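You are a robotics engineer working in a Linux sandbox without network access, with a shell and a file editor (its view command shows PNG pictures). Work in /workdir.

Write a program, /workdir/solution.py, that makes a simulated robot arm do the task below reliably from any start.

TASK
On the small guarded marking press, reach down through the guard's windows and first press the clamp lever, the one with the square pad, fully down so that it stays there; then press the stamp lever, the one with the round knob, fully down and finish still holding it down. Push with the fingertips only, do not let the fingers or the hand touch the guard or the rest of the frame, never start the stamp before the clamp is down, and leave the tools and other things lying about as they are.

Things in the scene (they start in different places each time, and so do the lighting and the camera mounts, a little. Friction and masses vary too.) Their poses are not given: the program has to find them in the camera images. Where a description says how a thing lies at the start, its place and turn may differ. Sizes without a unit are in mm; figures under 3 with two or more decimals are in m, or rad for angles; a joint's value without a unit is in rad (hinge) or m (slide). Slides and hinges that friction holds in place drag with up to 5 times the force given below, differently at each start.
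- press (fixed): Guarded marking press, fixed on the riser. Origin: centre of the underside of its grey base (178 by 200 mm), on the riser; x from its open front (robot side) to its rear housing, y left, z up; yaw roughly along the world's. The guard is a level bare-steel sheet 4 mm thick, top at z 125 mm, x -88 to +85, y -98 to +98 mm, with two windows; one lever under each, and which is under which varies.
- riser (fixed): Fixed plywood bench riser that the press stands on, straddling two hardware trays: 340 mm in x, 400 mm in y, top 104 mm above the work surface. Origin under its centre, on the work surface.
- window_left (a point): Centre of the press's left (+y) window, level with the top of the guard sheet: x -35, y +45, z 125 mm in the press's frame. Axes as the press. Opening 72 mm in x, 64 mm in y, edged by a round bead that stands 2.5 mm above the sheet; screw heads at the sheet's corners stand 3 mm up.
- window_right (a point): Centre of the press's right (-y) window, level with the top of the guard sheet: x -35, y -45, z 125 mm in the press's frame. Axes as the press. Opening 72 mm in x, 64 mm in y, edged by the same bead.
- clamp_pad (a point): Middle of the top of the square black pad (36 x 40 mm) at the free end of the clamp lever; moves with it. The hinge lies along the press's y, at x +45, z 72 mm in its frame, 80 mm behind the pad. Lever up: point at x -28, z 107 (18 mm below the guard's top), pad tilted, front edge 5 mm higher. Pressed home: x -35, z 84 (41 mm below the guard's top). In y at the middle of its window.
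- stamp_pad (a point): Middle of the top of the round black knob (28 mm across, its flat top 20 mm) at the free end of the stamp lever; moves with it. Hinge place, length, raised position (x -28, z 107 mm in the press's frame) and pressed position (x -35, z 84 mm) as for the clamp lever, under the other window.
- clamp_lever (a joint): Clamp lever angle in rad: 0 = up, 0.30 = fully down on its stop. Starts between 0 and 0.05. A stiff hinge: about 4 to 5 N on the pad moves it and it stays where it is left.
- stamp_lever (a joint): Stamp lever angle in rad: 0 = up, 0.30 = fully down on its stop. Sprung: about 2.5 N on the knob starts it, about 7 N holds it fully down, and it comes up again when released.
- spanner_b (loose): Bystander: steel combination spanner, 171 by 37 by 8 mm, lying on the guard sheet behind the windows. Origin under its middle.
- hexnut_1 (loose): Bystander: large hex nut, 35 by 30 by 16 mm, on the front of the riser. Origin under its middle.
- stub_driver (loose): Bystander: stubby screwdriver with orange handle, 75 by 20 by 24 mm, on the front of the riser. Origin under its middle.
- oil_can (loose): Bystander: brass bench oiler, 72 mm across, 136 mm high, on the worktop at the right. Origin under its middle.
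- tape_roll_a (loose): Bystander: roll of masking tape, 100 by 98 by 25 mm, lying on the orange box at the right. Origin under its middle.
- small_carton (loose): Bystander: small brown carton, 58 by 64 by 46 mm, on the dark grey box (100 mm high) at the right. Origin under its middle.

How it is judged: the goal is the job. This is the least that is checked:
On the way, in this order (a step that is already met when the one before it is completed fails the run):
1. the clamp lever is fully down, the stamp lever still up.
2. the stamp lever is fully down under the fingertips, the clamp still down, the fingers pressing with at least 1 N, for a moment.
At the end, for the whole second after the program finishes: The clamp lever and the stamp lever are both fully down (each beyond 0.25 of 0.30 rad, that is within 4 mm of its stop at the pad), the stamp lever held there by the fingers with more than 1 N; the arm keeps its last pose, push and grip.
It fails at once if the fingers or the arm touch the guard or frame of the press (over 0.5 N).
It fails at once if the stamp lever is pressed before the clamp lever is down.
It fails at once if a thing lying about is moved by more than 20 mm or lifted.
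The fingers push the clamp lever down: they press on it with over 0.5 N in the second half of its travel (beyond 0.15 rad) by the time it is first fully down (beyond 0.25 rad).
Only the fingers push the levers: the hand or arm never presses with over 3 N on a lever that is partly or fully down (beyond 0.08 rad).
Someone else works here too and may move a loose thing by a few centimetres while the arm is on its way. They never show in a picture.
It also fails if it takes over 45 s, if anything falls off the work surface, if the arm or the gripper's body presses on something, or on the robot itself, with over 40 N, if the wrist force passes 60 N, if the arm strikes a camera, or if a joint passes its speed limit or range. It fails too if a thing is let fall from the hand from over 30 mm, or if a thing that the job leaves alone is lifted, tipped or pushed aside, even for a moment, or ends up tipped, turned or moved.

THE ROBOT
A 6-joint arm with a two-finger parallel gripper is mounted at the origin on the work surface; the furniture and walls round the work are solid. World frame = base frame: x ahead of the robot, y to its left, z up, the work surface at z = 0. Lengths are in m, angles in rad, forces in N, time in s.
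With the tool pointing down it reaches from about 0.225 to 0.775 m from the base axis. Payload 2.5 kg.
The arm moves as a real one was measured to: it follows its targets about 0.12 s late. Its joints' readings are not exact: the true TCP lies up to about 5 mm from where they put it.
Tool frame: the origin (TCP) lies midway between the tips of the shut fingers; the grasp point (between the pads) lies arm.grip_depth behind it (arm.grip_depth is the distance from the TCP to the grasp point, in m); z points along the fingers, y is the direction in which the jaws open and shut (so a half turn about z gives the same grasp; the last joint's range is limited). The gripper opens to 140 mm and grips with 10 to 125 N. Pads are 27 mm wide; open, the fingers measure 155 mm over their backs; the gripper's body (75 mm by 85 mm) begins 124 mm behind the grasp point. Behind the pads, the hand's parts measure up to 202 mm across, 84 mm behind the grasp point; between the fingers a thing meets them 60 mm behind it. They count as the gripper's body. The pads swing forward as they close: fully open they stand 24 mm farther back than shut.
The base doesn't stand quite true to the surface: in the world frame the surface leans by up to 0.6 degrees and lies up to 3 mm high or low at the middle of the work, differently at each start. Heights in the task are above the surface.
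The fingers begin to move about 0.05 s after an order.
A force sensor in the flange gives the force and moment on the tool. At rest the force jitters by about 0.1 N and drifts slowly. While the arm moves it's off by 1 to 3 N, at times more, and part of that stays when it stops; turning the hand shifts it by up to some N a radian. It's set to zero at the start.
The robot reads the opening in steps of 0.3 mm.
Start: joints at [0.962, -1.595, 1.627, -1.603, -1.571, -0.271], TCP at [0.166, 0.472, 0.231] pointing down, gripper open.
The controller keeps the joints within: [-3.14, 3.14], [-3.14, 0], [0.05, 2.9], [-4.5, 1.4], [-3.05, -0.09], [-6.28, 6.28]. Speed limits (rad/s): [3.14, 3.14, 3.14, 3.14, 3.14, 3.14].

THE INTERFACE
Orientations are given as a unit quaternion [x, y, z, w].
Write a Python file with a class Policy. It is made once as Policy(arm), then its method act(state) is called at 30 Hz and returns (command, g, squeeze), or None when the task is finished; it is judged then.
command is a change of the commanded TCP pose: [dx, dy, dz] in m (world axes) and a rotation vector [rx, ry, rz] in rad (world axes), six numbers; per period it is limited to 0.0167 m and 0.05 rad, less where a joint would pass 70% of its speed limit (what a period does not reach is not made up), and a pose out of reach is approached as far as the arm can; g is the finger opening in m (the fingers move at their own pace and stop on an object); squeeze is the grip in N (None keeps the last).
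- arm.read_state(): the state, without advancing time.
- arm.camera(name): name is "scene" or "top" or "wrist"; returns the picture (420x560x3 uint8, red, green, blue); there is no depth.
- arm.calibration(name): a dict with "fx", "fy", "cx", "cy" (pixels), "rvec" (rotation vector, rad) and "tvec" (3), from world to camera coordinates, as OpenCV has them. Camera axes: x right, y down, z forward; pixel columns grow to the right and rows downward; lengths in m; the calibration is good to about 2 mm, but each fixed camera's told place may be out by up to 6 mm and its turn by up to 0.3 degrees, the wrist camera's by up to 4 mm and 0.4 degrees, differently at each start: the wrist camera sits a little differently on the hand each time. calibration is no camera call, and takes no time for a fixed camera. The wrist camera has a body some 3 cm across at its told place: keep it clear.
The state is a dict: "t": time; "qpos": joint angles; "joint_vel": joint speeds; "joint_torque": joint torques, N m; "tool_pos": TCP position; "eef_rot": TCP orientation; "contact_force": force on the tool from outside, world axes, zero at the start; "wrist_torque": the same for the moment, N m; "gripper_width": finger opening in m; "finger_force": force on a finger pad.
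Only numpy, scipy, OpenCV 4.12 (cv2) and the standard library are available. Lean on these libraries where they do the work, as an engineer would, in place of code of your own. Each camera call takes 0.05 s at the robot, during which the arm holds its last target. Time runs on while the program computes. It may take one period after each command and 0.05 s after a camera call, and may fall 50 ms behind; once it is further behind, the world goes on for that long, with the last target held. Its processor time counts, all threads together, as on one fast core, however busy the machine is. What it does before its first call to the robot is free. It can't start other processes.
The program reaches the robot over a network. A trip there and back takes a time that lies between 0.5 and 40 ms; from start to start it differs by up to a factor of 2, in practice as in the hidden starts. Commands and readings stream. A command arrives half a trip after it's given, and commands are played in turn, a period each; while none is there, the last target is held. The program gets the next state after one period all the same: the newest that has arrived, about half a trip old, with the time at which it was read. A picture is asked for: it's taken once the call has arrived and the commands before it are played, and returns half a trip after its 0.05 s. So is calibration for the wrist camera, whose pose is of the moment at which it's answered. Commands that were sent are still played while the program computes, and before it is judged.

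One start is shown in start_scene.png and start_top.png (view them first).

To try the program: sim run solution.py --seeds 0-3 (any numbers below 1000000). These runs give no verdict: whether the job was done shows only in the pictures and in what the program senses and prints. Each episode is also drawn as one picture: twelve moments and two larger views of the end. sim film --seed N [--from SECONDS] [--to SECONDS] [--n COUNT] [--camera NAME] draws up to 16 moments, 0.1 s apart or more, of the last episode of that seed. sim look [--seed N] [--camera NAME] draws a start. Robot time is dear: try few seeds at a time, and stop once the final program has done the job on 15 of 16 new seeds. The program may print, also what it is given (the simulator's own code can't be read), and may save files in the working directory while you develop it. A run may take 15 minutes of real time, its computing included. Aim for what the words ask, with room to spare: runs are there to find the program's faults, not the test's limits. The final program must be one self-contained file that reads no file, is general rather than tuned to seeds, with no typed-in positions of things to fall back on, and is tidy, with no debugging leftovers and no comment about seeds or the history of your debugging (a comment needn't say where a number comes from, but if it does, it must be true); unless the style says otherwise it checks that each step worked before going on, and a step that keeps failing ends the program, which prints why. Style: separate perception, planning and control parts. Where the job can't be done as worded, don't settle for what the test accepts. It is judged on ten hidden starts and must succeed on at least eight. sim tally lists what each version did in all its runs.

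View /workdir/start_scene.png

View /workdir/start_top.png

```bash
cd /workdir; ls -la; sim --help; sim run --help; sim look --help; sim film --help; nproc; python3 -c "import cv2,scipy;print(cv2.__version__,scipy.__version__)"
```

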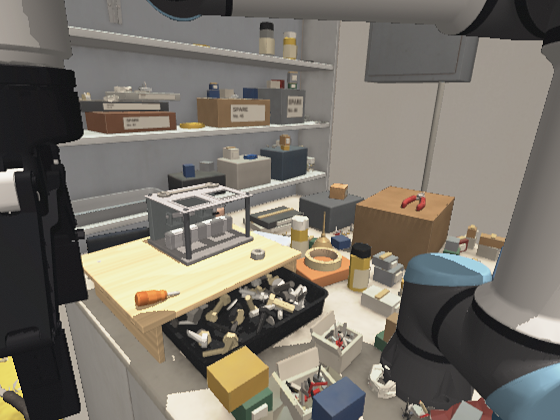

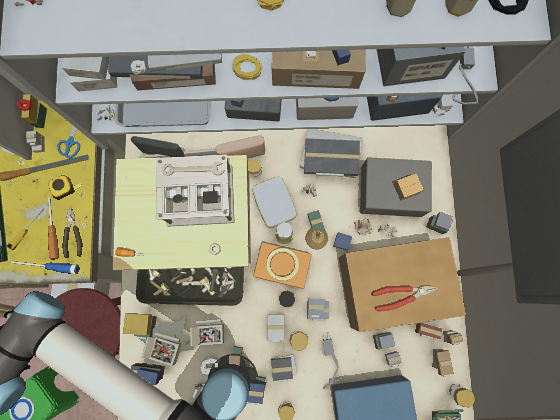

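```text
total 624
drwxr-xr-x  3 agent agent   4096 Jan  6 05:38 .
drwxr-xr-x 23 root  root    4096 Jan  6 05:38 ..
drwxr-xr-x  2 agent agent   4096 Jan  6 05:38 pics
-rw-r--r--  1 agent agent 302746 Jan  1  1970 start_scene.png
-rw-r--r--  1 agent agent 321718 Jan  1  1970 start_top.png
usage: sim [-h] {run,look,film,tally} ...

positional arguments:
  {run,look,film,tally}

options:
  -h, --help            show this help message and exit
usage: sim run [-h] [--seeds SEEDS] [--film] program

positional arguments:
  program

options:
  -h, --help     show this help message and exit
  --seeds SEEDS
  --film
usage: sim look [-h] [--seed SEED] [--camera CAMERA]

options:
  -h, --help       show this help message and exit
  --seed SEED
  --camera CAMERA
usage: sim film [-h] [--seed SEED] [--from START] [--to STOP] [--n N]
                [--camera CAMERA]

options:
  -h, --help       show this help message and exit
  --seed SEED
  --from START
  --to STOP
  --n N
  --camera CAMERA
4
4.12.0 1.16.1
```

```bash
cd /workdir; mkdir -p dev; cat > dev/probe.py <<'E'
import numpy as np, cv2, pickle, time
class Policy:
    def __init__(s, arm):
        s.arm=arm
    def act(s, st):
        a=s.arm
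        d={n:(a.camera(n),a.calibration(n)) for n in ('scene','top','wrist')}
        d['st']=st
        print(st, a.grip_depth, [x for x in dir(a) if x[0]!='_'])
        for n in ('scene','top','wrist'):
            c=d[n][1];R=cv2.Rodrigues(np.array(c['rvec'],float))[0]
            print(n,c,-R.T@np.array(c['tvec']),R)
        pickle.dump(d,open('/workdir/dev/p_%d.pkl'%(int(d['top'][0].sum())%100000),'wb'))
        return None
E
sim run dev/probe.py --seeds 0; ls . dev pics; for s in 1 2 3 4 5 6; do sim look --seed $s --camera top; done
```

```text
seed 0: ran (1.47 s)
  peaks (forces smoothed over 0.04 s; joint_speed as a share of its limit): {'wrist_N': 0.02, 'joint_speed': 0.0}
  printed:
    {'t': 0.0, 'qpos': array([ 0.961704, -1.5945  ,  1.6272  , -1.6035  , -1.5708  , -0.271308]), 'joint_vel': array([ 4.10682792e-04, -2.12161369e-04, -8.93359732e-04, -4.88638168e-06,
           -6.34743364e-04, -1.84543053e-04]), 'joint_torque': array([-1.01026189e-03, -2.28486555e+01, -2.36866585e+01, -2.63023175e+00,
           -3.74139771e-03,  3.29744027e-03]), 'tool_pos': array([0.16570097, 0.47175379, 0.23119886]), 'eef_rot': array([8.15903621e-01, 5.78187928e-01, 2.34973365e-06, 1.10678347e-06]), 'contact_force': array([0., 0., 0.]), 'wrist_torque': array([-3.87650752e-05, -5.45436992e-04,  3.29940509e-04]), 'finger_force': 0.0, 'gripper_width': 0.140014} 0.0188 ['PlanningError', 'calibration', 'camera', 'grip_depth', 'read_state']
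    scene {'fx': 334.1807582330455, 'fy': 334.1807582330455, 'cx': 279.35066771491086, 'cy': 210.04298380385964, 'rvec': array([ 0.76793018, -2.13225637,  1.49257254]), 'tvec': array([0.24759205, 0.27243385, 0.59438527])} [-0.12958965  0.50908458  0.46136244] [[-0.7568889  -0.65290828 -0.02880921]
     [-0.19641233  0.26929374 -0.94281657]
     [ 0.62333088 -0.70794891 -0.33206468]]
    top {'fx': 453.8149987988412, 'fy': 453.8149987988412, 'cx': 279.44937466895, 'cy': 217.57827874272613, 'rvec': array([ 2.131833  , -2.12690047,  0.18101328]), 'tvec': array([-0.1253279 ,  0.50832525,  1.38223576])} [ 0.26301868 -0.12938302  1.44870926] [[ 0.00260015 -0.99999127 -0.00327042]
     [-0.98505663 -0.00199808 -0.17221914]
     [ 0.17221111  0.00366934 -0.98505323]]
    wrist {'fx': 332.2675516403779, 'fy': 332.2675516403779, 'cx': 281.00182328384943, 'cy': 210.45690375040957, 'rvec': array([-2.84902459,  0.48645433,  0.06196601]), 'tvec': array([0.02006898, 0.45211952, 0.58739958])} [0.17521862 0.55886963 0.45477056] [[ 9.43351018e-01 -3.31796373e-01  1.52326381e-04]
     [-3.21162378e-01 -9.13001349e-01  2.51561649e-01]
     [-8.33281686e-02 -2.37359859e-01 -9.67841265e-01]]
1 run
.:
dev
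pics
start_scene.png
start_top.png

dev:
p_24141.pkl
probe.py

pics:
picture: /workdir/pics/look_1.png
picture: /workdir/pics/look_2.png
picture: /workdir/pics/look_3.png
picture: /workdir/pics/look_4.png
picture: /workdir/pics/look_5.png
picture: /workdir/pics/look_6.png
```

```bash
cd /workdir; ls pics; python3 -c "
import cv2,numpy as np,pickle
ims=[cv2.imread(f'pics/look_{i}.png') for i in range(1,7)]
print(ims[0].shape)
c=[cv2.resize(i[110:310,80:300],None,fx=2.6,fy=2.6,interpolation=cv2.INTER_CUBIC) for i in ims]
cv2.imwrite('dev/m.png',np.vstack([np.hstack(c[:3]),np.hstack(c[3:])]))
d=pickle.load(open('dev/p_24141.pkl','rb'))
cv2.imwrite('dev/w.png',np.hstack([d['wrist'][0],d['scene'][0]])[...,::-1])
"
```

View /workdir/dev/m.png

View /workdir/dev/w.png

```text
look_1.png
look_2.png
look_3.png
look_4.png
look_5.png
look_6.png
(420, 560, 3)
```

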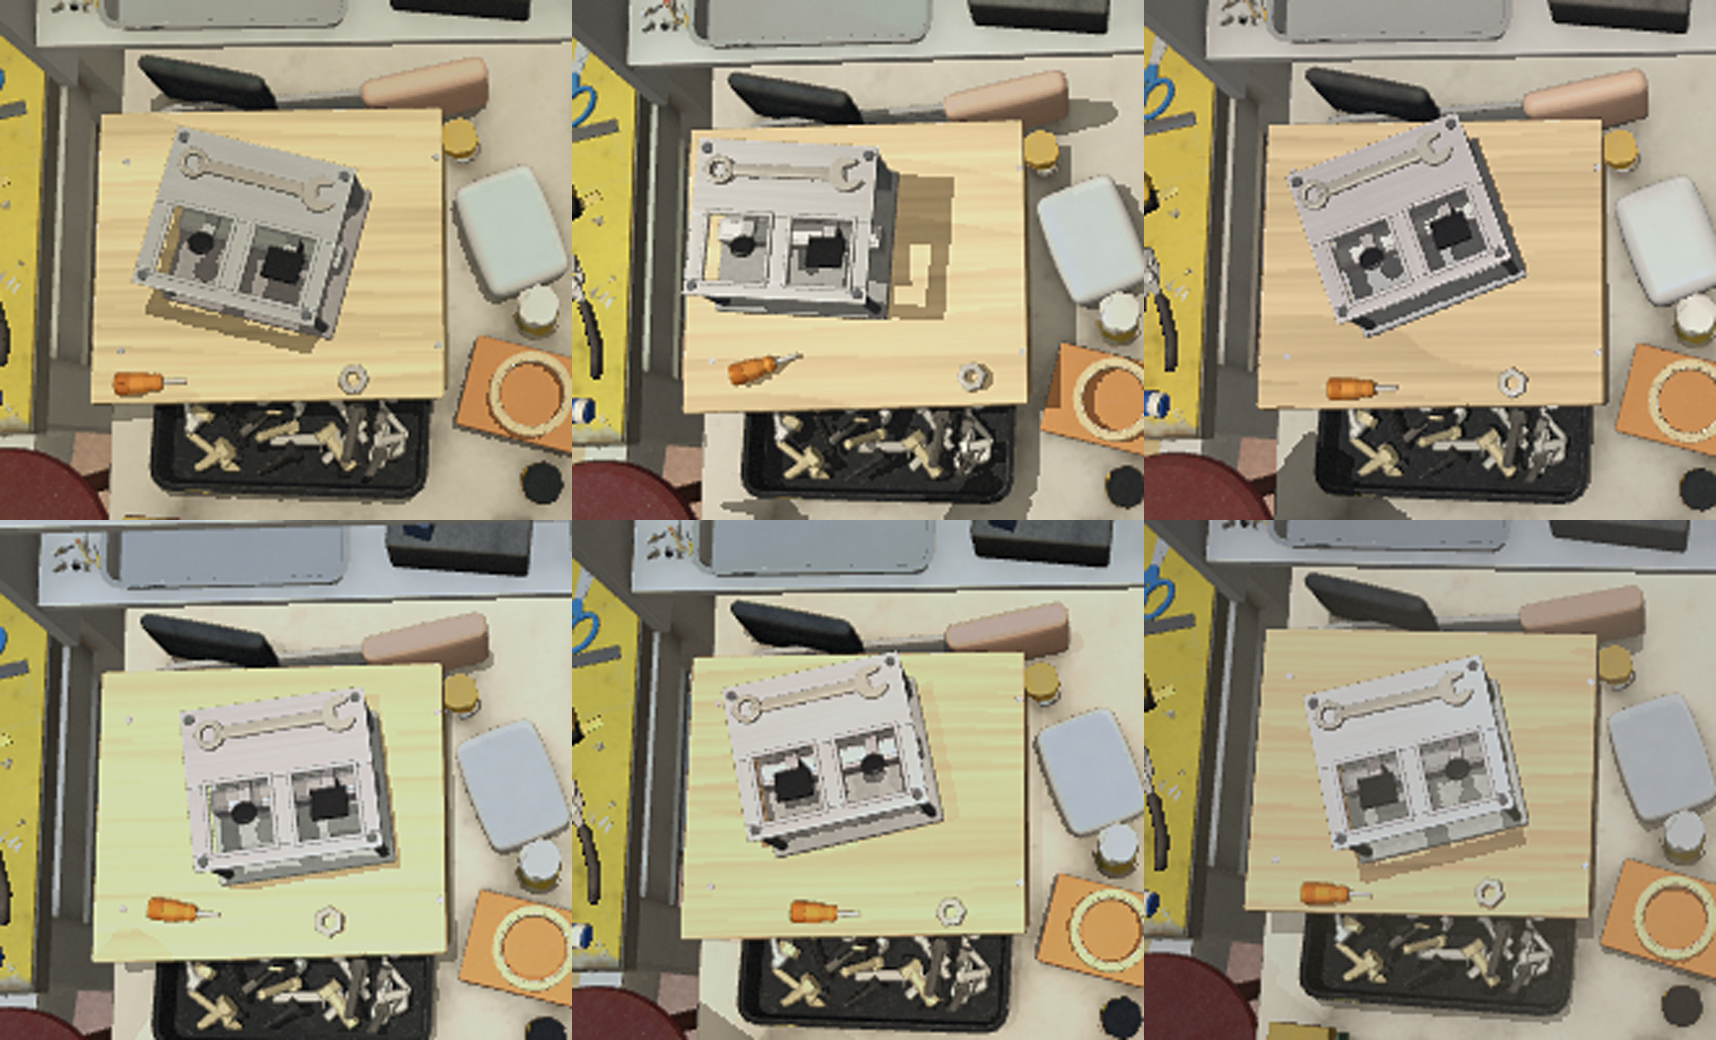

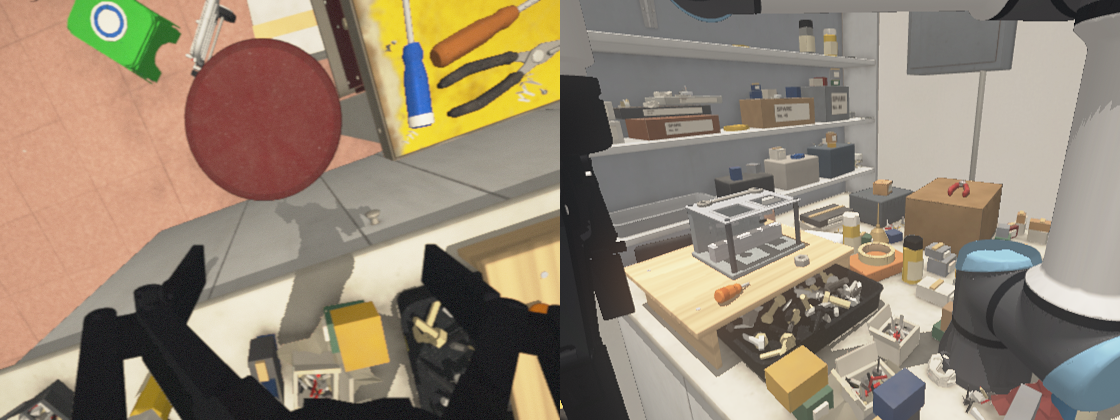

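```bash
cd /workdir; cat > dev/coarse.py <<'E'
import numpy as np, cv2, pickle, time
d=pickle.load(open('dev/p_24141.pkl','rb'))
cal=d['top'][1]
def P(c):
    K=np.array([[c['fx'],0,c['cx']],[0,c['fy'],c['cy']],[0,0,1]]);R=cv2.Rodrigues(np.array(c['rvec']))[0]
    return K@np.c_[R,c['tvec']]
def rect(img,c,z,x0,y0,nx,ny,s):
    A=np.array([[s,0,x0],[0,s,y0],[0,0,z],[0,0,1]])
    return cv2.warpPerspective(img,P(c)@A,(nx,ny),flags=cv2.INTER_LINEAR|cv2.WARP_INVERSE_MAP)
ims=[d['top'][0]]+[cv2.imread(f'pics/look_{i}.png')[...,::-1].copy() for i in (2,4)]
cv2.imwrite('dev/m.png',np.hstack([rect(i,cal,.229,.4,-.05,600,800,.0005) for i in ims])[...,::-1])
# shelf edges: plane through the top camera and the edge, cut by scene rays
def ray(c,uv):
    R=cv2.Rodrigues(np.array(c['rvec']))[0]
    return -R.T@c['tvec'],R.T@np.array([(uv[0]-c['cx'])/c['fx'],(uv[1]-c['cy'])/c['fy'],1])
for v,uv in((130,(200,196)),(98,(200,131)),(50,(200,48))):
    o,a=ray(cal,(200,v));p,b=ray(d['scene'][1],uv)
    t=np.linalg.solve(np.c_[a,-b][[0,2]],(p-o)[[0,2]]);print(p+t[1]*b)
E
python3 dev/coarse.py
```

View /workdir/dev/m.png

```text
[ 0.75738305 -0.10777159  0.1491208 ]
[ 0.76598557 -0.14096407  0.35359757]
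[ 0.76109292 -0.16862159  0.59218887]
```

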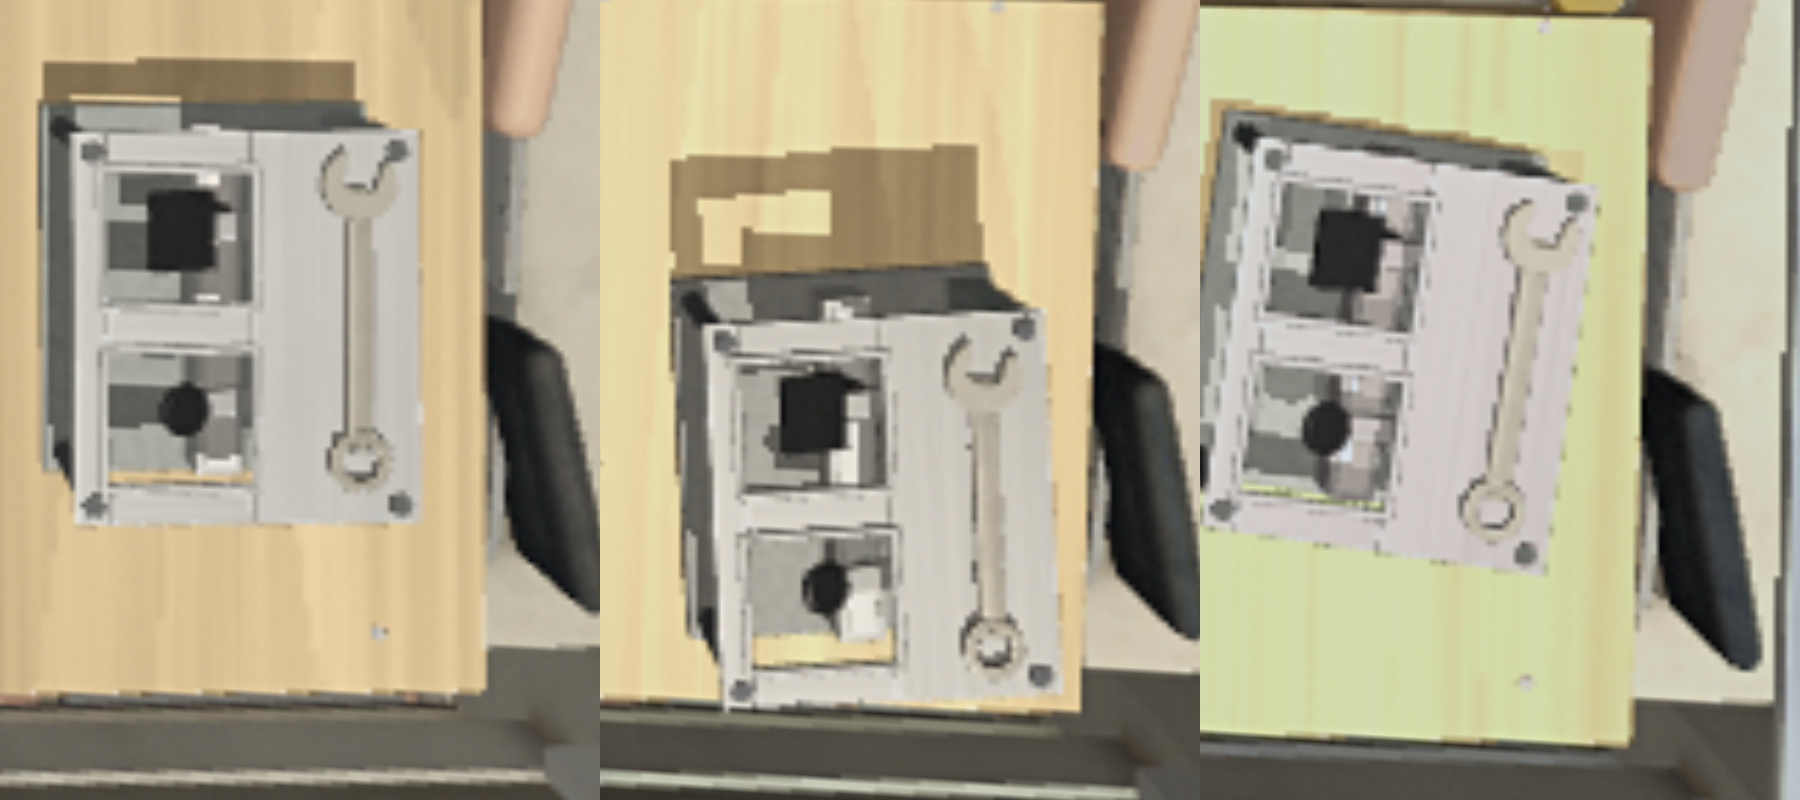

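```bash
cd /workdir; cat > dev/probe2.py <<'E'
import numpy as np, cv2, pickle, time
from scipy.spatial.transform import Rotation as Ro
def P(c):
    K=np.array([[c['fx'],0,c['cx']],[0,c['fy'],c['cy']],[0,0,1]]);R=cv2.Rodrigues(np.array(c['rvec']))[0]
    return K@np.c_[R,c['tvec']]
def templ(side,s):
    x,y=np.meshgrid(np.arange(-.086,.084,s),np.arange(-.096,.097,s))
    t=np.full(x.shape,.75,np.float32)
    t[(abs(x+.035)<.036)&(abs(abs(y)-.045)<.032)]=.45
    t[(abs(x+.028)<.018)&(abs(y-side*.045)<.02)]=.1
    t[np.hypot(x+.028,y+side*.045)<.014]=.1
    for sx in(-.079,.076): t[np.hypot(x-sx,abs(y)-.089)<.006]=.3
    return t
def coarse(img,c):
    g=cv2.cvtColor(img,cv2.COLOR_RGB2GRAY).astype(np.float32);s=.003;n=400;res=[]
    for yaw in np.radians(np.arange(-45,46,3)):
        R=Ro.from_euler('z',yaw).as_matrix();o=np.array([.5,0,.229])-R@[n*s/2,n*s/2,0]
        A=np.r_[np.c_[R[:,:2]*s,o],[[0,0,1]]]
        w=cv2.warpPerspective(g,P(c)@A,(n,n),flags=cv2.INTER_LINEAR|cv2.WARP_INVERSE_MAP)
        for side in(1,-1):
            _,m,_,l=cv2.minMaxLoc(cv2.matchTemplate(w,templ(side,s),cv2.TM_CCOEFF_NORMED))
            res.append((m,yaw,side,o+R@[l[0]*s+.086,l[1]*s+.096,-.125]))
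    return max(res,key=lambda r:r[0])
class Policy:
    def __init__(s, arm):
        s.arm=arm;s.g=s.run()
    def act(s,st):
        s.st=st;return next(s.g,None)
    def move(s,p,R,T):
        n=int(T*30);dp=p-s.p;dr=(R*s.R.inv()).as_rotvec()
        u=np.linspace(0,1,n+1);u=u**3*(10-15*u+6*u*u)
        for d in np.diff(u): yield np.r_[dp*d,dr*d],0.,40
        s.p=p;s.R=R
        for i in range(12): yield np.zeros(6),0.,40
    def run(s):
        a=s.arm;s.p=s.st['tool_pos'];s.R=Ro.from_quat(s.st['eef_rot'])
        shot=lambda n:(a.camera(n),a.calibration(n),a.read_state())
        d={'top':shot('top')}
        m,yaw,side,o=d['coarse']=coarse(*d['top'][:2]);print(d['coarse'],a.read_state()['t'])
        Rz=Ro.from_euler('z',yaw);R=Rz*Ro.from_euler('x',np.pi)
        yield from s.move(np.r_[s.p[:2],.34],s.R,1)
        for i,q in enumerate([(-.07,0,.22),(-.035,0,.2),(-.035,.045,.16),(-.035,-.045,.16)]):
            yield from s.move(o+Rz.apply(q),R,2 if i==0 else 1)
            d['w%d'%i]=shot('wrist');d['s%d'%i]=shot('scene');print(s.p-s.st['tool_pos'],s.st['contact_force'],s.st['gripper_width'],s.st['qpos'])
        pickle.dump(d,open('/workdir/dev/q_%d.pkl'%(int(d['top'][0].sum())%100000),'wb'))
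if __name__=='__main__':
    cal=pickle.load(open('dev/p_24141.pkl','rb'))['top'][1]
    for i in range(1,7):
        t=time.time();print(coarse(cv2.imread(f'pics/look_{i}.png')[...,::-1].copy(),cal),time.time()-t)
E
python3 dev/probe2.py
```

```text
(0.8217465877532959, np.float64(-0.2617993877991494), -1, array([0.53672012, 0.16408727, 0.104     ])) 0.2925751209259033
(0.6126066446304321, np.float64(-0.05235987755982989), -1, array([0.54278969, 0.20504156, 0.104     ])) 0.23749470710754395
(0.7486578822135925, np.float64(0.3665191429188092), -1, array([0.54698705, 0.15942778, 0.104     ])) 0.2472066879272461
(0.7681198120117188, np.float64(0.15707963267948966), -1, array([0.50004302, 0.12757742, 0.104     ])) 0.2263321876525879
(0.6617113351821899, np.float64(0.20943951023931956), 1, array([0.53888546, 0.15854943, 0.104     ])) 0.23445677757263184
(0.7541205286979675, np.float64(0.2617993877991494), 1, array([0.53074239, 0.14799968, 0.104     ])) 0.2387406826019287
```

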